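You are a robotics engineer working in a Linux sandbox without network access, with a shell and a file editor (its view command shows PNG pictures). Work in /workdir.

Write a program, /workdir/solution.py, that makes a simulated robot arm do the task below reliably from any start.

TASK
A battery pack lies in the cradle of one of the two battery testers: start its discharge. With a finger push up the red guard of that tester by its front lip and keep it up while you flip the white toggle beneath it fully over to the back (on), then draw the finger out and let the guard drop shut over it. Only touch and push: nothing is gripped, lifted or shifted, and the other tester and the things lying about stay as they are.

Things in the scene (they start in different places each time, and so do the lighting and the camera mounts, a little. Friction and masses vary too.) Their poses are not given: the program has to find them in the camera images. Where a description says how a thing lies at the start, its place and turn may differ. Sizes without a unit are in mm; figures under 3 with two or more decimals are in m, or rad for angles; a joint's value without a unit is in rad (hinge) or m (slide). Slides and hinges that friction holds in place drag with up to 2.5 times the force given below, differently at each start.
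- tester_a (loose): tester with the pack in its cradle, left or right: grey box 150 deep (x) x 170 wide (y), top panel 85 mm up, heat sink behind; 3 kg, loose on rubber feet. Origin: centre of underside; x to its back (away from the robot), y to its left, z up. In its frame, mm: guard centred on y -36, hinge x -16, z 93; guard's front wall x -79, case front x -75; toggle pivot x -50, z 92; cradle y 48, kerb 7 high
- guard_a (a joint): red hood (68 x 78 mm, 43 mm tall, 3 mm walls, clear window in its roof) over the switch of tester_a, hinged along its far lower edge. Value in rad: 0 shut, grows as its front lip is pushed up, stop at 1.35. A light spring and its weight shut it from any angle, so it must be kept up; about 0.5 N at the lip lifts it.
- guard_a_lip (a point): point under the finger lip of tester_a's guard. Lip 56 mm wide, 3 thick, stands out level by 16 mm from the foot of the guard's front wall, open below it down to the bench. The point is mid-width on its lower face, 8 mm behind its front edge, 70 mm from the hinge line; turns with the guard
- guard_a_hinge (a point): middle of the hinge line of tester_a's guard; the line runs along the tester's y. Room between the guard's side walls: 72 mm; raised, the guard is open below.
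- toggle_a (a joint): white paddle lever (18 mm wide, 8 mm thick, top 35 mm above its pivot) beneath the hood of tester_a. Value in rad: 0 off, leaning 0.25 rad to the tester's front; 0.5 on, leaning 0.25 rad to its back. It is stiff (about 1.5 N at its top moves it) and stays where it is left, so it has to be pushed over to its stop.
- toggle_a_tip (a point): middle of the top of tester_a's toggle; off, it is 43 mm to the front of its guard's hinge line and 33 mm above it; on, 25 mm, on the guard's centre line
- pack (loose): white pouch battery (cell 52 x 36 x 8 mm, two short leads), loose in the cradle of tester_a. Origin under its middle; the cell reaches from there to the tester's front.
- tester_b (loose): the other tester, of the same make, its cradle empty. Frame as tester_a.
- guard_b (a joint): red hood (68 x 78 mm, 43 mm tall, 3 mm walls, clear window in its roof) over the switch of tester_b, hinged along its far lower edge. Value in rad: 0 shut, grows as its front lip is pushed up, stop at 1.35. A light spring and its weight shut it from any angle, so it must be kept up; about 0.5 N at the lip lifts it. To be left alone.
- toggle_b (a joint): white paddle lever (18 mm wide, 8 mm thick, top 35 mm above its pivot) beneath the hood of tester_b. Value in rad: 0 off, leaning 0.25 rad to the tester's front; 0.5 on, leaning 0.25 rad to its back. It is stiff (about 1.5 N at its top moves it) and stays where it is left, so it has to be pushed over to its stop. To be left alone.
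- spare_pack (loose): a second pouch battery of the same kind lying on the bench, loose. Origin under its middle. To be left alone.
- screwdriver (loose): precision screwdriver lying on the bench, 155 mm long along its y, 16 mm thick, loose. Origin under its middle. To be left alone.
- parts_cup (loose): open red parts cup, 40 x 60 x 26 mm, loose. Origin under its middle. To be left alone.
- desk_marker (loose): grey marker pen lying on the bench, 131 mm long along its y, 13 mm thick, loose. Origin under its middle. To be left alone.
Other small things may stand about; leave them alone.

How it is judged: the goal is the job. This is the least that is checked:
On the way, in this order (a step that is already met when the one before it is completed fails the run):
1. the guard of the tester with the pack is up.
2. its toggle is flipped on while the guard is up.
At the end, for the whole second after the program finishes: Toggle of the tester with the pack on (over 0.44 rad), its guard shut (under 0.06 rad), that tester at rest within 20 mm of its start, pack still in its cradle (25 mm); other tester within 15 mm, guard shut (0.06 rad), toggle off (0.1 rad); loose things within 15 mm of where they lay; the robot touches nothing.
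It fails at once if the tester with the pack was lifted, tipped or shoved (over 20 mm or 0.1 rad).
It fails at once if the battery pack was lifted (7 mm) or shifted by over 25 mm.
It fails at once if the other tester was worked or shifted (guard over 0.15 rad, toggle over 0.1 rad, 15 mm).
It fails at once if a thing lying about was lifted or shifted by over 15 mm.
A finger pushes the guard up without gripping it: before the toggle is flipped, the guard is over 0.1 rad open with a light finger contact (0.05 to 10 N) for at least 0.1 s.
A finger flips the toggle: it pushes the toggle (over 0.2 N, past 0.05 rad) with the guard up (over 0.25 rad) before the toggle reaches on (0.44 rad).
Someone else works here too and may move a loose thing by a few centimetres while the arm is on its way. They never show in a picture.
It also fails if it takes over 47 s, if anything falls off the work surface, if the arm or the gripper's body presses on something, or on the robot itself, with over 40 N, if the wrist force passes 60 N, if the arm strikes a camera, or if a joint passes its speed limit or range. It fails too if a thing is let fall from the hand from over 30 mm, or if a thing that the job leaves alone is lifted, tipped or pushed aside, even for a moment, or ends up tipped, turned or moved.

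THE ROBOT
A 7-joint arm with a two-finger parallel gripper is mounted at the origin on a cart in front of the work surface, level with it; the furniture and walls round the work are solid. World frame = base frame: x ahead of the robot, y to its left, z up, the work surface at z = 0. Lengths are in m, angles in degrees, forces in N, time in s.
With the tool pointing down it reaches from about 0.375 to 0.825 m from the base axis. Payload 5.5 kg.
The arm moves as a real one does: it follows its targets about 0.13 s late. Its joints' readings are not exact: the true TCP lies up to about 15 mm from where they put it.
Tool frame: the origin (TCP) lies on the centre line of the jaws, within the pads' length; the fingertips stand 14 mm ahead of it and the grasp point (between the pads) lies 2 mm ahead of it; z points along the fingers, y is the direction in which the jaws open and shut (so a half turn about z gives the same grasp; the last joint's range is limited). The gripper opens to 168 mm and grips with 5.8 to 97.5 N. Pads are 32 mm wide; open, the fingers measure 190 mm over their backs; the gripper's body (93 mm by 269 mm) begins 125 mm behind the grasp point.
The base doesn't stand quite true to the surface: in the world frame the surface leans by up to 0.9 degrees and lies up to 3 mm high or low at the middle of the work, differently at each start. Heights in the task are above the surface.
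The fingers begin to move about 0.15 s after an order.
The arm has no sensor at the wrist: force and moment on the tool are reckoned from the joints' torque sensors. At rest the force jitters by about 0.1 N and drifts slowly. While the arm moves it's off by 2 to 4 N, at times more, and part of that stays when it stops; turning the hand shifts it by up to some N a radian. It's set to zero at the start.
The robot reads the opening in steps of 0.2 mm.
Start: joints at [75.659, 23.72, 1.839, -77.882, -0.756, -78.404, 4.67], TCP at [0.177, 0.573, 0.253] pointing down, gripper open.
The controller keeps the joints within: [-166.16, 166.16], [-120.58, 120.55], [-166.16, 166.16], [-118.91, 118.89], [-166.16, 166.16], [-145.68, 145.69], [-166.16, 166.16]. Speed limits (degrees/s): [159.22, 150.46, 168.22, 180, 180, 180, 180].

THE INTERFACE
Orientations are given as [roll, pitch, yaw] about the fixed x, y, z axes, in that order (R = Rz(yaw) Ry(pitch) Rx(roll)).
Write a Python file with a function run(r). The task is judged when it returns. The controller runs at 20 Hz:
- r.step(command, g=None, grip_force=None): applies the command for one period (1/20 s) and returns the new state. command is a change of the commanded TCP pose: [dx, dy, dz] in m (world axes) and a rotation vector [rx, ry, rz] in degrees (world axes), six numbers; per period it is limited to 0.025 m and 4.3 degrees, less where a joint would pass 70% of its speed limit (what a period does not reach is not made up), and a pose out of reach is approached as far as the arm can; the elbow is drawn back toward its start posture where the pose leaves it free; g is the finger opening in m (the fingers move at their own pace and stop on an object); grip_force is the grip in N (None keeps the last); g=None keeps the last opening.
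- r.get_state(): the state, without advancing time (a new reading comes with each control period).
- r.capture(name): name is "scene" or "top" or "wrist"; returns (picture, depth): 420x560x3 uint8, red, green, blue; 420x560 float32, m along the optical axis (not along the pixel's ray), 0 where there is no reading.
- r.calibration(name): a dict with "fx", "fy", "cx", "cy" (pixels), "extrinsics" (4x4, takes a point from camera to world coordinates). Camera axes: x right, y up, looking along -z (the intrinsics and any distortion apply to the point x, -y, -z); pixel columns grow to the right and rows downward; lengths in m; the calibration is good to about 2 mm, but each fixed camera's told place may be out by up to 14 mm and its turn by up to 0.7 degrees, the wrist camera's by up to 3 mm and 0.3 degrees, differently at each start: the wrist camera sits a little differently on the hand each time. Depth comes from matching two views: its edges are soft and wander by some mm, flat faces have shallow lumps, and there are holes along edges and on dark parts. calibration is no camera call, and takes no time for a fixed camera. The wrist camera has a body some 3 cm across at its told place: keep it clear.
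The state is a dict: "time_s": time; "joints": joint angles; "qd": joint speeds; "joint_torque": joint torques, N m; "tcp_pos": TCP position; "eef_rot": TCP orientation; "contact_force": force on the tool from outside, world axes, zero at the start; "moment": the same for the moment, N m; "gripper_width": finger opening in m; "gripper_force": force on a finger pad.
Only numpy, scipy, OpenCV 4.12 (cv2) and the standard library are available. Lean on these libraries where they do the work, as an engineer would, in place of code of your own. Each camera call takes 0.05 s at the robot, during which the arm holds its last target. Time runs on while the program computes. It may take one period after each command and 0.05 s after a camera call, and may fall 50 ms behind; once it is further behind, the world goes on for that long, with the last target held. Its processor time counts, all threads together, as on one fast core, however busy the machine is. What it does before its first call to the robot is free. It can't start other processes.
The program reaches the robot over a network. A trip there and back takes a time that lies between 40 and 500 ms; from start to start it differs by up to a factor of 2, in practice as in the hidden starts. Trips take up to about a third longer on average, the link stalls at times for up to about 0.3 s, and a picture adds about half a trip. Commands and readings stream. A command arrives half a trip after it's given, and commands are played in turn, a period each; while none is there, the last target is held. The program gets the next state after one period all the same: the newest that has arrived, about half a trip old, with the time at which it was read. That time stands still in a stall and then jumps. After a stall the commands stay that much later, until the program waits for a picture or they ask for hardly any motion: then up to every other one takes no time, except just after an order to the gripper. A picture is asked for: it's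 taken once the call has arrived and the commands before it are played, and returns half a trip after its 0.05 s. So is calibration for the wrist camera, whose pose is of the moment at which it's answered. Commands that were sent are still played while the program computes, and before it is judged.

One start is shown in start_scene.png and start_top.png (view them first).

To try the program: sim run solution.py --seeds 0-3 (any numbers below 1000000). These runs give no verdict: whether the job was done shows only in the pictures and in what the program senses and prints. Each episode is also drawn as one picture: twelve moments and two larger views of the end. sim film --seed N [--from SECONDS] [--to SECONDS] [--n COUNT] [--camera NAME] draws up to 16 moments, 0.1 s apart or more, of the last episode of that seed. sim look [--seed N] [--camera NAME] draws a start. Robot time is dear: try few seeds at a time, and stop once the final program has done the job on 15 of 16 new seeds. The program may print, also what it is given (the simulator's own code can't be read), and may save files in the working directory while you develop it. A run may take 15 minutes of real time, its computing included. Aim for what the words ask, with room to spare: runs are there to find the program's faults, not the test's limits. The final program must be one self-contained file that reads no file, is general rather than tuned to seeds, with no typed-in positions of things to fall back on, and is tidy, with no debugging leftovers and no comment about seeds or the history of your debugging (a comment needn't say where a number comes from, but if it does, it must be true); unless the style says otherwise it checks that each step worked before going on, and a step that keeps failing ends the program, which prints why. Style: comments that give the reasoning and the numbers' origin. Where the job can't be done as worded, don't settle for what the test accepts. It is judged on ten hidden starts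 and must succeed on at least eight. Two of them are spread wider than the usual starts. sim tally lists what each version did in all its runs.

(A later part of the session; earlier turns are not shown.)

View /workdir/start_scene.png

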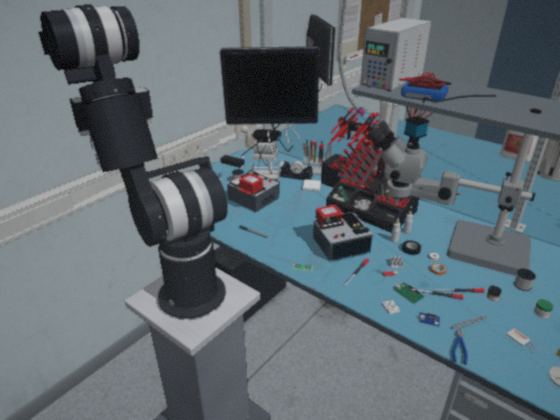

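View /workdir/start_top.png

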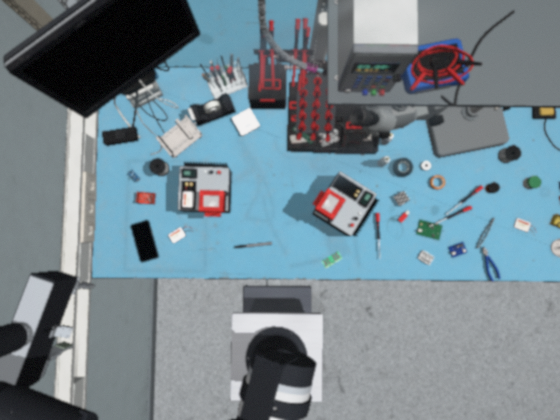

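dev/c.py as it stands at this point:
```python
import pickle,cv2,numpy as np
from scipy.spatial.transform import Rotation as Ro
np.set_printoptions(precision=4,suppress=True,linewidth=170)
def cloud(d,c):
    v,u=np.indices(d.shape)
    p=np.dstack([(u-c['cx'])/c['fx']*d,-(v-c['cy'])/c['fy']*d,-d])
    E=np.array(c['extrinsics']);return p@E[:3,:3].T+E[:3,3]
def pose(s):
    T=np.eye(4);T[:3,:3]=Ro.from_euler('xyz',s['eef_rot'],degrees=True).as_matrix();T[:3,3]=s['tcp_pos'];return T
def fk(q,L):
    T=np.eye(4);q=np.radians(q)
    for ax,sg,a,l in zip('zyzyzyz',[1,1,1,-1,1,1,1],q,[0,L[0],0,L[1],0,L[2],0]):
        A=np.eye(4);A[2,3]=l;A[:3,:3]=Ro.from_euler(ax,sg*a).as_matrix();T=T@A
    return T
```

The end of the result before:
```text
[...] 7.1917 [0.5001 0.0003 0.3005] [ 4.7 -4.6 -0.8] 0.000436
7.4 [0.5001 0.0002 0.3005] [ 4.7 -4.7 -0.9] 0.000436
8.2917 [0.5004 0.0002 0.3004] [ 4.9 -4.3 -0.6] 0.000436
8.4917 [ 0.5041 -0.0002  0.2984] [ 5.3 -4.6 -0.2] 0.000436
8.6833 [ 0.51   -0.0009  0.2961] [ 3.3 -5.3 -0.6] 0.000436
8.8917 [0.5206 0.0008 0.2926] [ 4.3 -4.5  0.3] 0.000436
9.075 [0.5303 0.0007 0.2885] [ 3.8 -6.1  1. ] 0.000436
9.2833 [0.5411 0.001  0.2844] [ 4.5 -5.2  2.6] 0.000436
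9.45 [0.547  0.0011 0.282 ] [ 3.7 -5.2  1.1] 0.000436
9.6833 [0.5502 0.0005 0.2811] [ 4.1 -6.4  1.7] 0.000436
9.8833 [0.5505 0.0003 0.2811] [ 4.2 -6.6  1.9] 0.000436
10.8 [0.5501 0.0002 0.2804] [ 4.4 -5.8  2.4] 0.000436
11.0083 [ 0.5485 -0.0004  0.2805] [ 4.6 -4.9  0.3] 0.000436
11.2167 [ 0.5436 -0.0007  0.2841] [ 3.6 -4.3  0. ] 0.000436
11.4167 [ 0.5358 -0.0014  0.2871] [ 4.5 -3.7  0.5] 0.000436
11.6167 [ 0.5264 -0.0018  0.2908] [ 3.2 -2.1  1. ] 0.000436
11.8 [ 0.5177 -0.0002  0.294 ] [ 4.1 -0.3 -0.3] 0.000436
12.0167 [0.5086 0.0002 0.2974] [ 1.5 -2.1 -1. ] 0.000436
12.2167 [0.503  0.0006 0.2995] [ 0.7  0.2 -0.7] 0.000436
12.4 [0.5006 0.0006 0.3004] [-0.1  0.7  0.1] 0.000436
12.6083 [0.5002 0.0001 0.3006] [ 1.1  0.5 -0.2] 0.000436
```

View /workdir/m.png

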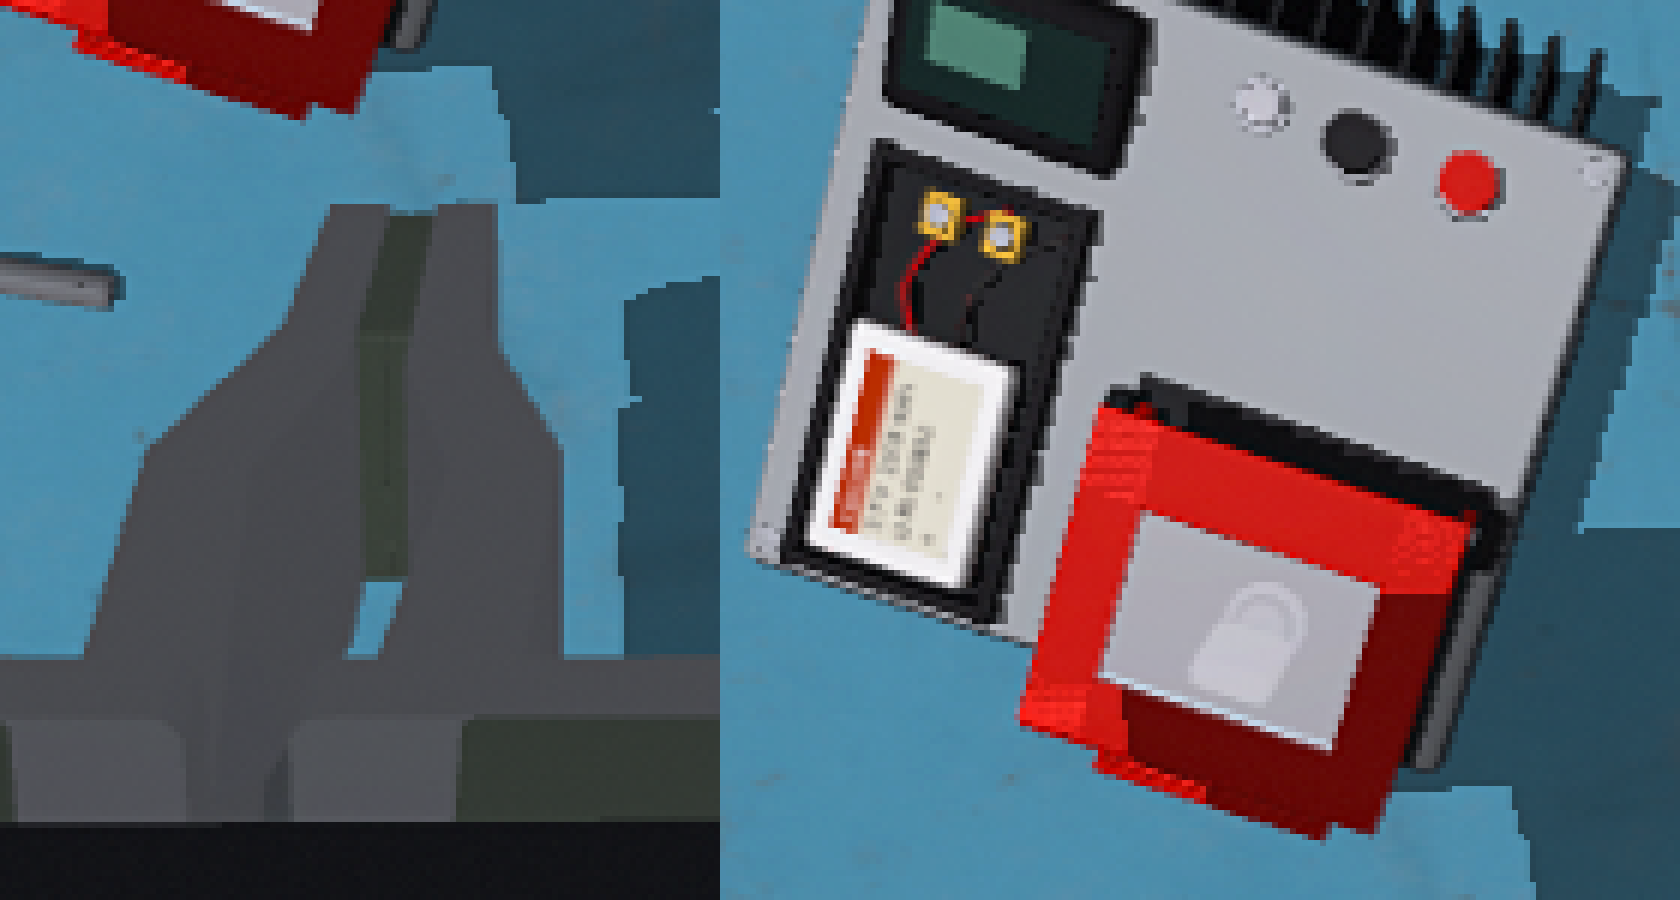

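```bash
cd /workdir; for s in $(seq 6 21); do sim look --seed $s --camera top >/dev/null; done; python3 -c "
import cv2,numpy as np
I=[cv2.resize(cv2.imread(f'pics/look_{i}.png')[110:300,130:430],None,fx=1.5,fy=1.5) for i in range(9,25)]
cv2.imwrite('m.png',np.vstack([np.hstack(I[i:i+4]) for i in range(0,16,4)]))"
cat > dev/v4.py <<'E'
from c import *
log,caps=pickle.load(open('dev/p1.pkl','rb'))
for tag,n,im,d,c,s in caps:
    if n=='wrist' and tag!='start' or (n,tag)==('top','start'):
        P=cloud(d,c);ok=d>0
        Q=P[ok&(abs(P[...,2])<.04)&(P[...,0]>.3)]
        m=np.ones(len(Q),bool)
        for t in (.01,.006,.004,.003):
            A=np.c_[Q[:,:2],np.ones(len(Q))];w=np.linalg.lstsq(A[m],Q[m,2],rcond=None)[0];e=Q[:,2]-A@w;m=abs(e)<t
        h=P[...,2]-P[...,:2]@w[:2]-w[2]
        print(tag,n,w,e[m].std(),'roof',np.median(h[ok&(abs(h-.132)<.01)]),'panel',np.median(h[ok&(abs(h-.085)<.005)]))
for s in log[40:130:6]: print(s['time_s'],s['joints'].round(1))
E
python3 dev/v4.py
```

View /workdir/m.png

```text
start top [-0.0034  0.0091  0.0118] 0.001674457689363756 roof 0.13215352252709828 panel 0.08496253099551565
open wrist [-0.0064  0.0127  0.0032] 0.0010735979218709632 roof 0.13438139367790325 panel 0.08550188129629074
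closed wrist [-0.0059  0.0127  0.0032] 0.001071460968563701 roof 0.13431535552345147 panel 0.08555036258353423
tilt wrist [-0.005   0.0101  0.0022] 0.0010647117355947371 roof 0.133906542210345 panel 0.08541690470274417
yaw wrist [-0.0081  0.0083  0.0044] 0.001067696126079153 roof 0.1342557588868831 panel 0.085303535103743
roll wrist [-0.0068  0.0125  0.004 ] 0.001209701478212789 roof 0.134488497028354 panel 0.08529273286132326
2.7167 [ 50.4  18.5  -8.4 -75.3   2.7 -86.4   4.3]
3.0167 [ 49.6  18.2  -7.5 -75.6   2.4 -86.4   4.6]
3.3167 [ 47.1  16.4  -8.7 -78.6   2.3 -85.4   4.7]
3.6167 [ 41.2  13.9 -12.8 -83.    3.  -83.5   4. ]
3.9167 [ 32.6  13.3 -16.9 -85.1   3.8 -82.    1.9]
4.2167 [ 23.9  14.7 -19.2 -84.9   4.8 -81.2  -0.3]
4.4917 [ 19.5  15.7 -19.1 -84.2   5.1 -81.   -1. ]
4.8167 [ 18.5  15.6 -17.1 -84.2   4.6 -80.9  -0.7]
5.7917 [ 17.3  15.  -15.6 -84.7   4.  -80.8  -0.3]
6.1 [ 16.3  14.6 -14.3 -85.    3.6 -80.8   0. ]
6.4 [ 15.4  14.3 -13.2 -85.3   3.3 -80.8   0.3]
6.6917 [ 14.7  14.  -12.1 -85.5   3.  -80.8   0.6]
7.0 [ 13.9  13.8 -11.2 -85.7   2.7 -80.8   0.8]
7.3 [ 13.3  13.6 -10.4 -85.9   2.4 -80.8   1. ]
8.2917 [ 12.6  13.3  -9.5 -86.1   2.2 -80.7   1.2]
```

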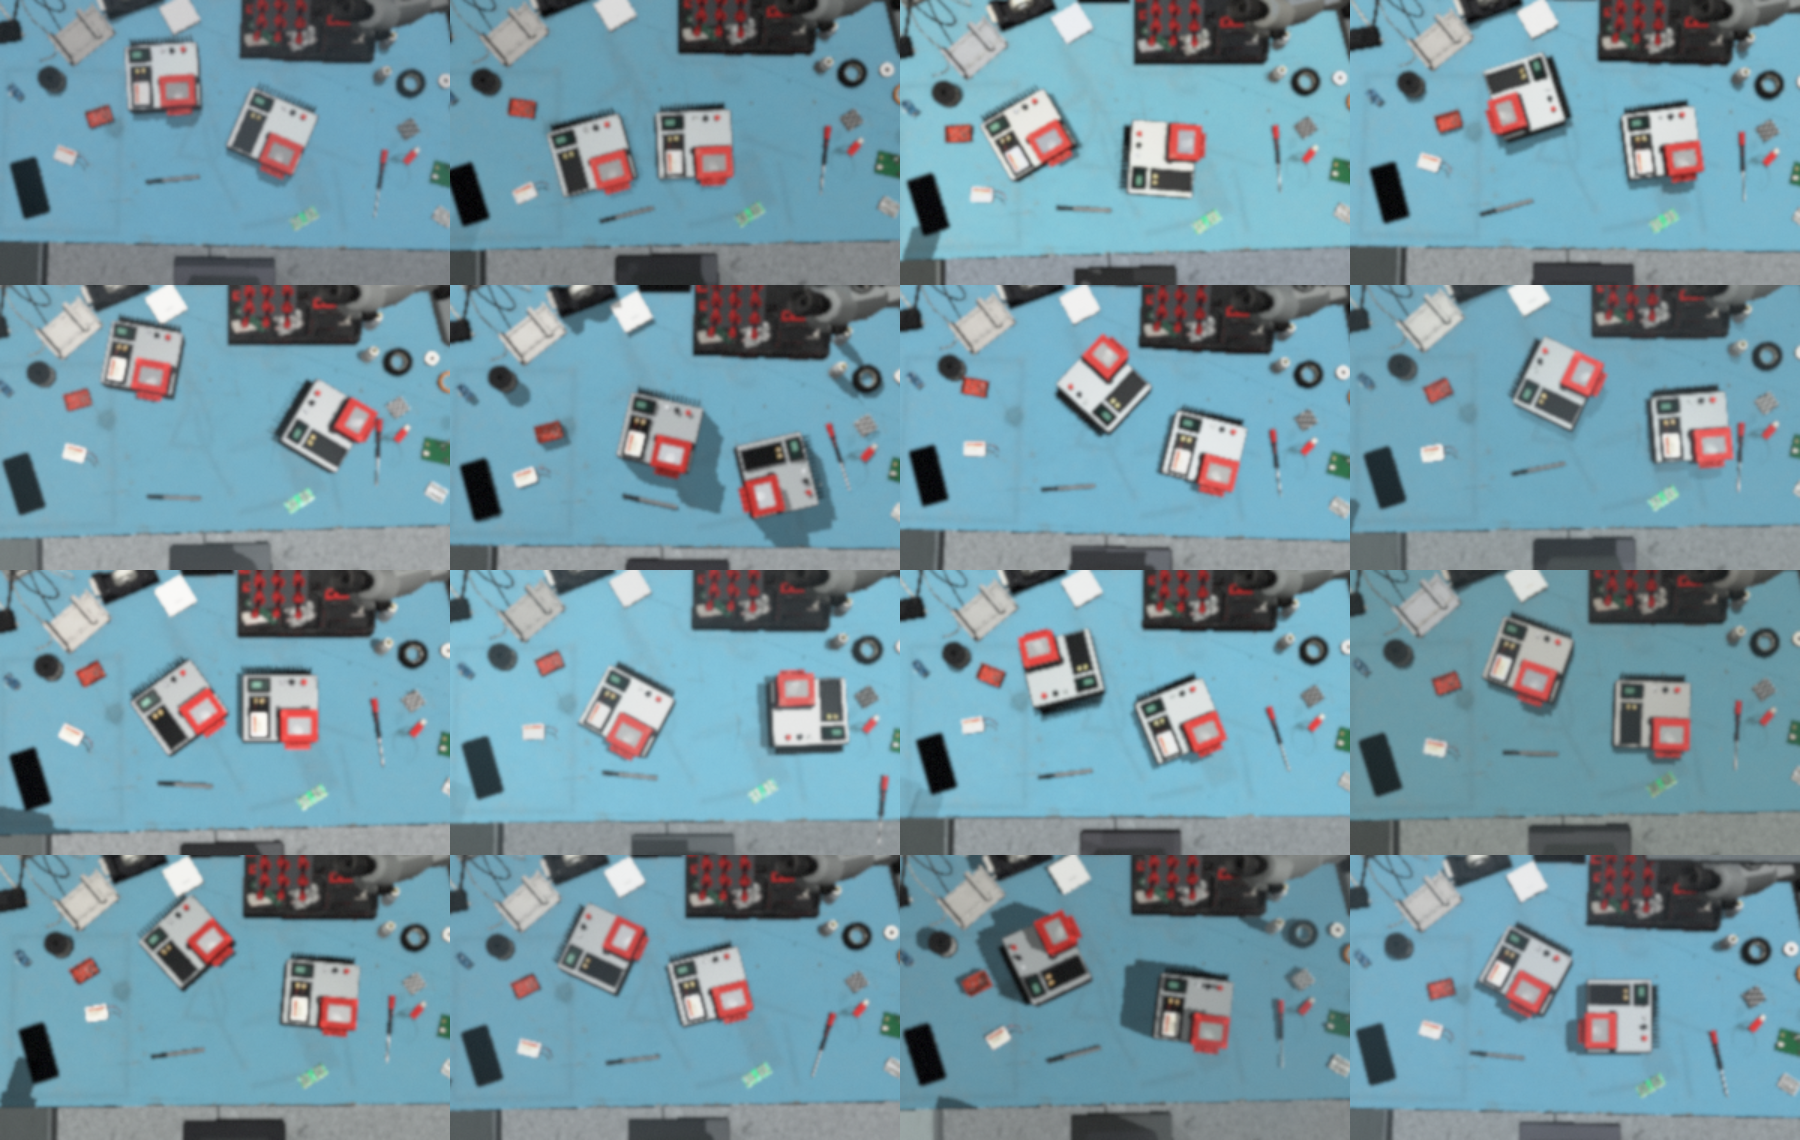

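```bash
cd /workdir; cat > solution.py <<'E'
"""Start the discharge on the battery tester that holds the pack.

The shut jaws serve as one finger with a flat face.  The face is held as a ramp
that slopes down toward the tester.  Its tip goes under the guard's lip, rises,
and travels in to the toggle while the lip rides up the ramp; it leaves the same
way, so the guard is lowered rather than slammed.

The elbow's range doesn't let the hand lean straight back toward the base this
close to it.  So the hand also leans sideways, within the plane of the ramp:
that moves the wrist outward and changes nothing in the side view of the job.

Units are m, rad, N and s.  Tester frame as in the task: x to its back, y to
its left, z up.  "Measured" marks figures taken from camera pictures or state
readings of this robot; the other sizes are from the task description.
"""
import itertools

import cv2
import numpy as np
from scipy.optimize import least_squares
from scipy.spatial.transform import Rotation

PERIOD = 0.05
TIME_LIMIT = 47.0

# ---- Tester (tester frame) ----
CASE_HALF = np.array([0.075, 0.085])
PANEL_Z = 0.085
GUARD_Y = -0.036
HINGE_XZ = np.array([-0.016, 0.093])
ROOF_Z = 0.134                                  # measured
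FOOT_Z = ROOF_Z - 0.043
HOOD_BOX = ((-0.079, -0.011), (GUARD_Y - 0.039, GUARD_Y + 0.039), (FOOT_Z, ROOF_Z))
LIP_BOX = ((-0.095, -0.079), (GUARD_Y - 0.028, GUARD_Y + 0.028), (FOOT_Z, FOOT_Z + 0.003))
HOOD_XY = np.array([np.mean(HOOD_BOX[0]), GUARD_Y])
PACK_BOX = ((-0.055, -0.020), (0.036, 0.060))   # measured: well within a cradled cell

# ---- Hand (tool frame) ----
FINGER_HALF_X = 0.016                           # pads are 32 mm wide
FINGER_HALF_Y = 0.011                           # (190 - 168) / 2 thick, jaws shut
FINGER_TIP_Z = 0.014
# Shut fingers widen to +-20 mm and their carriages start 110 mm up (measured).
FINGER_BOX = ((-0.016, 0.016), (-0.020, 0.020), (-0.110, FINGER_TIP_Z))
BODY_BOX = ((-0.047, 0.047), (-0.135, 0.135), (-0.230, -0.110))
WRIST_BOX = ((-0.100, 0.100), (-0.100, 0.100), (-0.520, -0.210))   # with the camera

# ---- Arm: (offset before the joint, joint axis), fitted to joint and TCP readings ----
CHAIN = (((0, 0, 0.335), (0, 0, 1)), ((0, 0, 0), (0, 1, 0)),
         ((0, 0.0998, 0.472), (0, 0, 1)), ((0, -0.0827, 0), (0, -1, 0)),
         ((0, 0, 0.4137), (0, 0, 1)), ((0, -0.0598, 0), (0, -1, 0)),
         ((0, 0, 0), (0, 0, 1)))
WRIST_TO_TCP = 0.4304
JOINT_RANGE = np.radians([166.16, 120.55, 166.16, 118.89, 166.16, 145.68, 166.16])

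# ---- Path of the fingertip's leading corner (tester frame) ----
# The toggle's top is 125 mm up; pushing 8 mm lower leaves room for height errors
# and keeps the heel of the finger clear of the panel.
PUSH_Z = 0.117
# Front face of the 8 mm paddle at that height: pivot (-50, 92) mm, lean 0.25 rad.
TOGGLE_OFF_X, TOGGLE_ON_X = (
    -0.050 + lean * (PUSH_Z - 0.092) * np.tan(0.25) - 0.004 / np.cos(0.25) for lean in (-1, 1))
UNDER_X = -0.083            # 8 mm from the case front, 12 mm behind the lip's edge
STANDOFF_X = -0.115         # 20 mm in front of the lip's edge
HOVER_Z = 0.185             # 50 mm over the hoods: more than top camera and arm can be out


class Failure(Exception):
    """A step did not work; the message says why."""


# ============================ geometry ============================

def make_pose(rotation, position):
    pose = np.eye(4)
    pose[:3, :3], pose[:3, 3] = rotation, position
    return pose


def flat_pose(x, y, z, yaw):
    c, s = np.cos(yaw), np.sin(yaw)
    return make_pose([[c, -s, 0], [s, c, 0], [0, 0, 1]], (x, y, z))


def apply(pose, points):
    return np.asarray(points) @ pose[:3, :3].T + pose[:3, 3]


def into(pose, points):
    """World points expressed in the frame `pose`."""
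    return (np.asarray(points) - pose[:3, 3]) @ pose[:3, :3]


def turn_between(start, goal):
    """Rotation vector (world axes) that takes pose `start` to pose `goal`."""
    return Rotation.from_matrix(goal[:3, :3] @ start[:3, :3].T).as_rotvec()


def corners(box):
    return np.array(list(itertools.product(*box)))


def box_distance(points, box):
    """Distance of each point from an axis-aligned box (0 inside); a 2-D box ignores z."""
    low, high = np.array(box).T
    points = points[..., :len(low)]
    return np.linalg.norm(np.maximum(np.maximum(low - points, points - high), 0), axis=-1)


def tool_pose(state):
    rotation = Rotation.from_euler("xyz", state["eef_rot"], degrees=True)
    return make_pose(rotation.as_matrix(), state["tcp_pos"])


# ============================ seeing ============================

class View:
    """A picture with its depth, as world points and heights above the bench."""

    def __init__(self, picture, depth, lens, camera):
        self.picture, self.lens, self.camera = picture, lens, camera
        self.valid = depth > 0
        rows, cols = np.indices(depth.shape)
        self.points = apply(camera, self.rays(cols, rows) * depth[..., None])
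        self.bench = self._fit_bench()
        self.local = into(self.bench, self.points)
        self.height = np.where(self.valid, self.local[..., 2], np.nan)
        red, green, blue = np.moveaxis(picture.astype(np.float32), 2, 0)
        # A ratio, so that lit and shaded faces of the hood both pass.
        self.red = (red > 1.7 * np.maximum(green, blue)) & (red > 30)

    def rays(self, cols, rows):
        """Camera-frame rays of unit depth through pixels."""
        x = (cols - self.lens["cx"]) / self.lens["fx"]
        y = (self.lens["cy"] - rows) / self.lens["fy"]
        return np.stack([x, y, -np.ones_like(x)], axis=-1)

    def project(self, points):
        x, y, z = np.moveaxis(into(self.camera, points), -1, 0)
        return np.stack([self.lens["cx"] - self.lens["fx"] * x / z,
                         self.lens["cy"] + self.lens["fy"] * y / z], axis=-1)

    def sample(self, image, points):
        """Values of `image` where world points appear; NaN outside the picture."""
        col, row = np.moveaxis(np.rint(self.project(points)).astype(int), -1, 0)
        inside = (col >= 0) & (col < image.shape[1]) & (row >= 0) & (row < image.shape[0])
        return np.where(inside, image[row * inside, col * inside], np.nan)

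    def _fit_bench(self):
        """Frame on the bench plane.  It absorbs the bench's lean and the camera's tilt error."""
        points = self.points[::4, ::4][self.valid[::4, ::4]]
        points = points[(np.abs(points[:, 2]) < 0.045) & (points[:, 0] > 0.25)]
        if len(points) < 200:
            raise Failure("the bench is not in view")
        design = np.c_[points[:, :2], np.ones(len(points))]
        plane = np.array([0, 0, np.median(points[:, 2])])
        for band in (0.015, 0.008, 0.005, 0.003):
            near = np.abs(points[:, 2] - design @ plane) < band
            plane = np.linalg.lstsq(design[near], points[near, 2], rcond=None)[0]
        tilt = Rotation.from_rotvec([plane[1], -plane[0], 0])
        return make_pose(tilt.as_matrix(), (0, 0, plane[2]))


def grid(box, z, count):
    x, y = np.meshgrid(*(np.linspace(*span, count) for span in box[:2]))
    return np.stack([x.ravel(), y.ravel(), np.full(x.size, z)], axis=-1)


def find_testers(view):
    """Rough poses (a few mm and degrees) of the testers in view.

    A hood is a red-rimmed flat patch at roof height.  It sits in a corner of the
    case, so the turn is the one that puts the case's top where the panel is seen.
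    """
    level = (np.abs(view.height - ROOF_Z) < 0.012).astype(np.uint8)
    level = cv2.morphologyEx(level, cv2.MORPH_OPEN, np.ones((3, 3), np.uint8))
    count, labels, stats, _ = cv2.connectedComponentsWithStats(level)
    panel = grid(np.outer(CASE_HALF - 0.008, (-1, 1)), PANEL_Z, 14)
    panel = panel[box_distance(panel, HOOD_BOX[:2]) > 0.008] - (*HOOD_XY, 0)
    on_panel = (np.abs(view.height - PANEL_Z - 0.004) < 0.014).astype(float)
    yaws = np.radians(np.arange(0, 360, 2))
    testers = []
    for label in range(1, count):
        if stats[label, cv2.CC_STAT_AREA] < 150:
            continue
        patch = labels == label
        centre, size, _ = cv2.minAreaRect(view.local[patch][:, :2].astype(np.float32))
        if not (0.050 < min(size) and max(size) < 0.105 and view.red[patch].mean() > 0.2):
            continue
        trials = np.array([apply(view.bench @ flat_pose(*centre, 0, yaw), panel) for yaw in yaws])
        score = np.nan_to_num(view.sample(on_panel, trials)).mean(axis=1)
        if score.max() > 0.5:
            # The best turns form a plateau; take its middle.
            yaw = np.angle(np.exp(1j * yaws[score > score.max() - 0.04]).sum())
            testers.append(view.bench @ flat_pose(*centre, 0, yaw) @ flat_pose(*-HOOD_XY, 0, 0))
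    return testers


def cradle_brightness(view, tester):
    """Cradle against panel: about 1 with the white pack in it, about 0.2 empty (black)."""
    grey = view.picture.max(axis=2)
    cradle, panel = (np.nanmedian(view.sample(grey, apply(tester, grid(box, z, 7))))
                     for box, z in ((PACK_BOX, PANEL_Z + 0.010),
                                    (((0.010, 0.035), (-0.065, 0.005)), PANEL_Z)))
    return cradle / max(panel, 1.0)


def loaded_tester(view):
    loaded = [t for t in find_testers(view) if cradle_brightness(view, t) > 0.65]
    if len(loaded) != 1:
        raise Failure(f"{len(loaded)} testers seen with a shut guard and a pack, not one")
    return loaded[0]


def outline_distance(view, pose, pixels):
    """Signed distance (px, outside positive) from the outline of a guard at `pose`."""
    distances = []
    for box in (HOOD_BOX, LIP_BOX):
        shape = view.project(apply(pose, corners(box)))
        shape = shape[cv2.convexHull(shape.astype(np.float32), returnPoints=False).ravel()]
        edge = np.roll(shape, -1, axis=0) - shape
        normal = edge[:, ::-1] * (1, -1) / np.linalg.norm(edge, axis=1, keepdims=True)
        distances.append((pixels @ normal.T - (shape * normal).sum(axis=1)).max(axis=1))
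    return np.minimum(*distances)


def refine_tester(view, rough):
    """Tester pose to about 1 mm: height from the roof's depth, the rest from the
    guard's red outline, which is sharp where the depth's edges are not."""
    roof = grid(HOOD_XY[:, None] + (-0.022, 0.022), ROOF_Z, 12)
    rise = np.nanmedian(view.sample(view.height, apply(rough, roof))) - ROOF_Z
    red = view.red.astype(np.uint8)
    outlines = cv2.findContours(red, cv2.RETR_EXTERNAL, cv2.CHAIN_APPROX_NONE)[0]
    pixels = np.vstack([o[:, 0] for o in outlines if len(o) > 60]).astype(float)
    pixels = pixels[np.abs(outline_distance(view, rough, pixels)) < 15]
    about_hood = rough @ flat_pose(*HOOD_XY, rise, 0)

    def pose_of(v):
        return about_hood @ flat_pose(v[0], v[1], 0, v[2]) @ flat_pose(*-HOOD_XY, 0, 0)

    def misfit(v):
        # The outline's pixels lie half a pixel inside the true edge.
        return outline_distance(view, pose_of(v), pixels) + 0.5

    shift = np.zeros(3)
    for scale in (4.0, 0.7):
        shift = least_squares(misfit, shift, loss="cauchy", f_scale=scale,
                              x_scale=(0.001, 0.001, 0.02), xtol=1e-4, ftol=1e-4).x
    if np.mean(np.abs(misfit(shift)) < 1.5) < 0.5:
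        raise Failure("the outline does not fit a shut guard")
    return pose_of(shift)


def find_fingertip(view, tool):
    """Middle of the edge where the finger's face ends (tool frame), as the camera sees it.

    Aiming this point rather than the nominal one cancels the error of the camera's mount.
    """
    points = into(tool, view.points[view.valid])
    strip = ((0.008, 0.024), (-0.012, 0.012), (-0.090, -0.020))
    face_x = np.percentile(points[box_distance(points, strip) == 0, 0], 60)
    colour = cv2.GaussianBlur(view.picture.astype(np.float32), (0, 0), 0.6)

    def colours(y, z):
        y, z = np.broadcast_arrays(y, z)
        at = view.project(apply(tool, np.stack([np.full(y.shape, face_x), y, z], axis=-1)))
        return cv2.remap(colour, at.astype(np.float32), None, cv2.INTER_LINEAR)

    def contrast(a, b):
        return np.linalg.norm(a - b, axis=-1).mean(axis=1)

    # Slide each edge over the mount's tolerance and keep the place of most contrast.
    dy = np.linspace(-0.005, 0.005, 51)[:, None]
    along = np.linspace(-0.008, 0.006, 12)
    sides = sum(contrast(colours(dy + side - 0.0006, along), colours(dy + side + 0.0006, along))
                for side in (-FINGER_HALF_Y, FINGER_HALF_Y))
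    tip_y = dy[sides.argmax(), 0]
    dz = FINGER_TIP_Z + np.linspace(-0.007, 0.007, 57)[:, None]
    across = tip_y + np.array([-9, -8, -7, -6, -5, 5, 6, 7, 8, 9]) * 0.001   # not the pads
    tip_z = dz[contrast(colours(across, dz - 0.002), colours(across, dz + 0.002)).argmax(), 0]
    return np.array([face_x, tip_y, tip_z])


def guard_angle(view, tester):
    """How far the guard is open: the angle whose roof best explains the depth readings."""
    points = into(tester, view.points[view.valid])
    points = points[(np.abs(points[:, 1] - GUARD_Y) < 0.030) & (points[:, 2] > PANEL_Z + 0.020)]
    ahead, up = ((points[:, ::2] - HINGE_XZ) * (-1, 1)).T
    angles = np.arange(0, 1.36, 0.01)[:, None]
    along = ahead * np.cos(angles) + up * np.sin(angles)
    above = up * np.cos(angles) - ahead * np.sin(angles)
    roof = (np.abs(above - (ROOF_Z - HINGE_XZ[1])) < 0.002) & (along > 0) & (along < 0.060)
    votes = roof.sum(axis=1)
    if votes.max() < 300:
        raise Failure("the guard's roof is not in view")
    return float(angles[votes > 0.9 * votes.max()].mean())


# ============================ planning ============================

def forward_kinematics(joints):
    """Tool pose and its Jacobian."""
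    rotation, position, axes, origins = np.eye(3), np.zeros(3), [], []
    for angle, (offset, axis) in zip(joints, CHAIN):
        position = position + rotation @ offset
        axes.append(rotation @ axis)
        origins.append(position)
        rotation = rotation @ cv2.Rodrigues(angle * np.array(axis, float))[0]
    position = position + WRIST_TO_TCP * rotation[:, 2]
    jacobian = np.hstack([np.cross(axes, position - np.array(origins)), axes]).T
    return make_pose(rotation * (-1, -1, 1), position), jacobian


def joint_margin(pose, home):
    """Least distance of a joint from its limit at `pose`; negative when out of reach.

    The controller draws joint 3 back to its start value (measured), so it is held there.
    """
    wrist = apply(pose, (0, 0, -WRIST_TO_TCP))
    joints = home.copy()
    joints[0] = np.arctan2(wrist[1], wrist[0])
    free = [0, 1, 3, 4, 5, 6]
    for _ in range(20):
        reached, jacobian = forward_kinematics(joints)
        error = np.r_[pose[:3, 3] - reached[:3, 3], turn_between(reached, pose)]
        if np.abs(error).max() < 1e-3:
            return np.min(JOINT_RANGE - np.abs(joints))
        step = np.linalg.lstsq(jacobian[:, free], error, rcond=None)[0]
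        joints[free] += step / max(1.0, np.abs(step).max() / 0.5)
    return -1.0


class Stance:
    """How the hand is held, and the waypoints that follow from it (tester frame).

    ramp: angle of the finger's face from upright.  lean: the sideways angle of the
    finger within that face, positive with the wrist to the tester's left.
    """

    def __init__(self, ramp, lean):
        self.ramp, self.lean = ramp, lean
        self.side = np.sign(lean)
        face = np.array([np.cos(ramp), 0, np.sin(ramp)])
        downhill = np.array([np.sin(ramp), 0, -np.cos(ramp)])
        finger = np.cos(lean) * downhill - np.sin(lean) * np.array([0, 1, 0])
        self.rotation = np.column_stack([face, np.cross(finger, face), finger])
        # The leading corner is aimed 3 mm to the wrist's side of the paddle's middle:
        # a miss that way still meets the paddle with the end of the finger.
        y = GUARD_Y + 0.003 * self.side
        # Low enough that the ramp passes 5 mm in front of the lip's edge.
        low_z = FOOT_Z - (UNDER_X - LIP_BOX[0][0] + 0.005) / np.tan(ramp)
        self.hover = np.array([STANDOFF_X - 0.015, y, HOVER_Z])
        self.standoff = np.array([STANDOFF_X, y, low_z + 0.010])
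        self.under = np.array([UNDER_X, y, low_z])
        # Straight up first: pushing in on a nearly shut guard could jam it by friction.
        self.raised = np.array([UNDER_X, y, 0.100])
        self.ready = np.array([TOGGLE_OFF_X - 0.009, y, PUSH_Z])
        self.on = np.array([TOGGLE_ON_X, y, PUSH_Z])

    def tool(self, tester, point, fingertip=(FINGER_HALF_X, 0, FINGER_TIP_Z)):
        """World pose of the tool with the finger's leading (lower) corner at `point`."""
        corner = np.asarray(fingertip) - (0, self.side * FINGER_HALF_Y, 0)
        return tester @ make_pose(self.rotation, point - self.rotation @ corner)

    def clearance(self, tester, obstacles):
        """Least distance of hand and wrist from the obstacle points along the job."""
        own = box_distance(into(tester, obstacles), np.outer(CASE_HALF + 0.030, (-1, 1))) == 0
        least = np.inf
        for point in (self.hover, self.standoff, self.under, self.on):
            points = into(self.tool(tester, point), obstacles)
            least = min(least, box_distance(points, BODY_BOX).min(),
                        box_distance(points, WRIST_BOX).min(),
                        box_distance(points[~own], FINGER_BOX).min())
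        return least

    def reach(self, tester, home):
        """Joint margin at the waypoints nearest the base, where the elbow folds most."""
        return min(joint_margin(self.tool(tester, point), home)
                   for point in (self.standoff, self.hover))


def obstacle_points(view):
    """What the top camera sees on the bench, one point per 10 mm cell."""
    points = view.points[view.valid]
    # The bench begins about 0.27 m out (measured); the waiting arm is nearer than 0.34 m.
    keep = (points[:, 0] > np.where(points[:, 2] > 0.17, 0.34, 0.25)) & (points[:, 0] < 0.85)
    points = points[keep & (np.abs(points[:, 1]) < 0.75)]
    cells = np.floor(points / 0.010).astype(np.int64) @ (1_000_000, 1_000, 1)
    return points[np.unique(cells, return_index=True)[1]]


def choose_stance(tester, obstacles, home):
    """The stance nearest a 32 degree ramp without lean that has room and reach.

    A ramp steeper than 20 degrees would hardly get under the lip; a flatter one or
    much lean brings the heel of the finger or the gripper's body down.
    """
    obstacles = obstacles[np.linalg.norm(obstacles - tester[:3, 3], axis=1) < 0.65]
    options = sorted(itertools.product((32, 28, 24, 20), range(-55, 56, 10)),
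                     key=lambda o: 4 * (32 - o[0]) + abs(o[1]))
    best, best_room = None, 0.0
    for ramp, lean in options:
        stance = Stance(np.radians(ramp), np.radians(lean))
        # Room is 1 with 6 degrees left in every joint and 30 mm round the hand.
        room = stance.reach(tester, home) / np.radians(6)
        if room > best_room:
            room = min(room, stance.clearance(tester, obstacles) / 0.030)
        if room >= 1:
            return stance
        if room > best_room:
            best, best_room = stance, room
    if best_room < 0.3:
        raise Failure("no way to hold the hand has both reach and room at this tester")
    return best


# ============================ moving ============================

class Arm:
    """Smooth moves to absolute poses, on top of the controller's per-period changes."""

    def __init__(self, robot):
        self.robot = robot
        self.lens = robot.calibration("wrist")
        self.state = robot.get_state()
        self.target = tool_pose(self.state)
        self.home = np.radians(self.state["joints"])
        self.mount = np.linalg.inv(self.target) @ np.array(self.lens["extrinsics"])

    def step(self, pose):
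        change = np.r_[pose[:3, 3] - self.target[:3, 3], np.degrees(turn_between(self.target, pose))]
        self.state = self.robot.step(change.tolist(), g=0.0, grip_force=15.0)
        self.target = pose

    def wait(self, seconds):
        for _ in range(round(seconds / PERIOD)):
            self.step(self.target)

    @staticmethod
    def ease(seconds):
        """Share of the way after each period; starts and ends at rest, peaks at 1.5 x mean."""
        u = np.linspace(0, 1, max(4, round(seconds / PERIOD)) + 1)[1:]
        return u * u * (3 - 2 * u)

    def move(self, goal, speed):
        """Straight move at a mean `speed`, turning at no more than 0.6 rad/s on average."""
        start, turn = self.target, turn_between(self.target, goal)
        shift = goal[:3, 3] - start[:3, 3]
        for u in self.ease(max(np.linalg.norm(shift) / speed, np.linalg.norm(turn) / 0.6)):
            rotation = Rotation.from_rotvec(u * turn).as_matrix() @ start[:3, :3]
            self.step(make_pose(rotation, start[:3, 3] + u * shift))

    def swing(self, goal):
        """Long move with the wrist on an arc round the base, so the elbow never folds up,
        and the fingertips arched 50 mm above the straight line."""
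        start, turn = self.target, turn_between(self.target, goal)
        wrists = np.array([apply(pose, (0, 0, -WRIST_TO_TCP)) for pose in (start, goal)])
        radius, bearing = np.hypot(*wrists.T[:2]), np.arctan2(wrists[:, 1], wrists[:, 0])

        def pose_at(u):
            rotation = Rotation.from_rotvec(u * turn).as_matrix() @ start[:3, :3]
            r, b, z = (np.interp(u, (0, 1), v) for v in (radius, bearing, (start[2, 3], goal[2, 3])))
            xy = r * np.array([np.cos(b), np.sin(b)]) + WRIST_TO_TCP * rotation[:2, 2]
            return make_pose(rotation, (*xy, z + 0.2 * u * (1 - u)))

        length = np.linalg.norm(np.diff([pose_at(u)[:3, 3] for u in np.linspace(0, 1, 11)], axis=0),
                                axis=1).sum()
        # Peaks of 0.4 m/s and 60 deg/s stay below what one period may ask for.
        seconds = max(length / 0.27, np.linalg.norm(turn) / 0.7, np.ptp(bearing) / 0.7, 1.0)
        for u in self.ease(seconds):
            self.step(pose_at(u))

    def look(self):
        """Wrist view with the arm at rest.  Later moves start from the pose read here,
        which drops anything the controller left out on the way."""
        self.wait(0.4)                          # three times the arm's lag
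        picture, depth = self.robot.capture("wrist")
        self.state = self.robot.get_state()
        self.target = tool_pose(self.state)
        return View(picture, depth, self.lens, self.target @ self.mount)


# ============================ the job ============================

def run(r):
    arm = Arm(r)
    lens = r.calibration("top")
    top = View(*r.capture("top"), lens, np.array(lens["extrinsics"]))
    tester = loaded_tester(top)
    stance = choose_stance(tester, obstacle_points(top), arm.home)
    print('tester', tester[:3,3].round(4), np.degrees(np.arctan2(tester[1,0],tester[0,0])).round(1), np.degrees([stance.ramp, stance.lean]))
    arm.swing(stance.tool(tester, stance.hover))
    for point in (stance.standoff, stance.standoff):
        view = arm.look()
        tester = refine_tester(view, loaded_tester(view))
        tip = find_fingertip(view, arm.target)
        print(arm.state['time_s'], tester[:3,3].round(4), np.degrees(np.arctan2(tester[1,0],tester[0,0])).round(1), tip.round(4), guard_angle(view, tester), arm.state['joints'].round(0))
        arm.move(stance.tool(tester, point, tip), 0.09)
    go = lambda p, v: arm.move(stance.tool(tester, p, tip), v)
    go(stance.under, 0.04); go(stance.raised, 0.04); go(stance.ready, 0.04)
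    view = arm.look(); print(arm.state['time_s'], 'guard', guard_angle(view, tester))
    f0 = arm.state['contact_force'] @ tester[:3, 0]
    for x in np.arange(stance.ready[0], TOGGLE_ON_X + 0.004, 0.0002):
        arm.step(stance.tool(tester, np.array([x, *stance.on[1:]]), tip))
        f = f0 - arm.state['contact_force'] @ tester[:3, 0]
        if f > 12: break
    view = arm.look(); print(arm.state['time_s'], 'guard', guard_angle(view, tester), x, f)
    go(stance.ready, 0.04); go(stance.raised, 0.04); go(stance.under, 0.04); go(stance.standoff, 0.06)
    view = arm.look(); t2 = refine_tester(view, loaded_tester(view))
    print(arm.state['time_s'], 'guard', guard_angle(view, tester), into(tester, t2[:3,3]).round(4))
    go(stance.hover, 0.09)
    view = arm.look()
E
cat > dev/foot.py <<'E'

_run = run
def run(r):
    import pickle, time
    log=[];caps=[]
    class W:
        def step(s,c,**k):
            st=r.step(c,**k);log.append((c,st));return st
        def get_state(s): return r.get_state()
        def calibration(s,n):
            c=r.calibration(n);caps.append(('cal',n,c,r.get_state()));return c
        def capture(s,n):
            a=r.capture(n);caps.append(('cap',n,a,r.get_state(),len(log)));return a
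    try: _run(W())
    finally:
        key='%08d'%(int(time.time()*10)%10**8)
        print('log',key)
        pickle.dump((log,caps),open(f'/workdir/dev/log_{key}.pkl','wb'))
E
cat > dev/t1.py <<'E'
import sys,time;sys.path.insert(0,'.')
from solution import *
import pickle
np.set_printoptions(precision=4,suppress=True,linewidth=170)
log,caps=pickle.load(open('dev/p1.pkl','rb'))
home=np.radians(caps[0][5]['joints'])
print(forward_kinematics(home)[0]-tool_pose(caps[0][5]))
yaw=lambda t:np.degrees(np.arctan2(t[1,0],t[0,0])).round(1)
out=[]
for tag,n,im,d,c,s in caps:
    if n=='wrist' and tag!='start' or (n,tag)==('top','start'):
        t0=time.time();v=View(im,d,c,c['extrinsics']);T=find_testers(v)
        print(tag,[(t[:3,3],yaw(t),cradle_brightness(v,t).round(2)) for t in T],time.time()-t0)
        if n=='top':
            t=loaded_tester(v);t0=time.time();ob=obstacle_points(v);st=choose_stance(t,ob,home);print(len(ob),np.degrees([st.ramp,st.lean,st.reach(t,home)]),st.clearance(t,ob),time.time()-t0)
        else:
          for t in T:
            try:
                t0=time.time();t=refine_tester(v,t);print('  ',t[:3,3],yaw(t),guard_angle(v,t),find_fingertip(v,tool_pose(s)) if tag!='open' else '',time.time()-t0)
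            except Failure as e: print(e);continue
            b=cv2.resize(im[:,:,::-1],None,fx=4,fy=4,interpolation=cv2.INTER_NEAREST)
            for box in (HOOD_BOX,LIP_BOX,(*PACK_BOX,(.095,.095))):
                for p in v.project(apply(t,corners(box))): cv2.circle(b,tuple(((p+.5)*4).astype(int)),3,(0,255,0),-1)
            c0=(v.project(apply(t,(-.04,0,.11)))*4).astype(int)+400;b=cv2.copyMakeBorder(b,400,400,400,400,0)
            out.append(b[c0[1]-240:c0[1]+240,c0[0]-240:c0[0]+240])
out+=[out[0]*0]*8
cv2.imwrite('m.png',np.vstack([np.hstack(out[:4]),np.hstack(out[4:8])]))
E
python3 dev/t1.py
```

View /workdir/m.png

```text
[[ 0. -0.  0. -0.]
 [-0. -0.  0.  0.]
 [ 0.  0.  0.  0.]
 [ 0.  0.  0.  0.]]
start [(array([ 0.561 , -0.1781,  0.008 ]), np.float64(141.0), np.float64(0.17)), (array([0.5951, 0.0673, 0.0101]), np.float64(-18.0), np.float64(1.15))] 0.4461941719055176
22612 [32.     45.     13.6354] 0.030447993795794676 0.41251254081726074
open [(array([ 0.5597, -0.1667, -0.0026]), np.float64(141.0), np.float64(0.11)), (array([0.5816, 0.0753, 0.0004]), np.float64(-17.0), np.float64(1.22))] 0.3264029026031494
   [ 0.5584 -0.1676 -0.0022] 143.9 0.01  1.7479805946350098
   [0.5818 0.0754 0.0008] -16.6 0.01  0.7125124931335449
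closed [(array([ 0.5594, -0.1681, -0.0023]), np.float64(143.0), np.float64(0.11)), (array([0.5817, 0.075 , 0.0007]), np.float64(-18.0), np.float64(1.23))] 0.04155254364013672
   [ 0.5587 -0.1675 -0.0018] 143.8 0.01 [0.013  0.0004 0.013 ] 0.0751028060913086
   [0.5821 0.0755 0.0007] -16.5 0.015 [0.013  0.0004 0.013 ] 0.41431570053100586
tilt [(array([ 0.5599, -0.1668, -0.0024]), np.float64(141.0), np.float64(0.11))] 0.03433418273925781
   [ 0.559  -0.1683 -0.0021] 144.1 0.015 [0.0131 0.0004 0.013 ] 0.17371654510498047
yaw [(array([0.5833, 0.0719, 0.0002]), np.float64(-16.7), np.float64(1.23)), (array([ 0.5624, -0.1601, -0.0015]), np.float64(130.2), np.float64(0.2))] 0.04404711723327637
   [0.5844 0.0716 0.0005] -16.5 0.01 [0.013  0.0004 0.0133] 0.880441427230835
   [ 0.5594 -0.1715 -0.0013] 144.2 0.015 [0.013  0.0004 0.0133] 0.0793449878692627
roll [(array([ 0.5589, -0.1657, -0.0019]), np.float64(140.0), np.float64(0.1)), (array([0.5854, 0.052 , 0.0007]), np.float64(-42.3), np.float64(0.62))] 0.06099963188171387
   [ 0.5583 -0.1663 -0.0014] 143.6 0.015 [0.0131 0.0004 0.0128] 0.31846094131469727
   [0.582  0.0765 0.0015] -16.2 0.01 [0.0131 0.0004 0.0128] 0.09422087669372559
```

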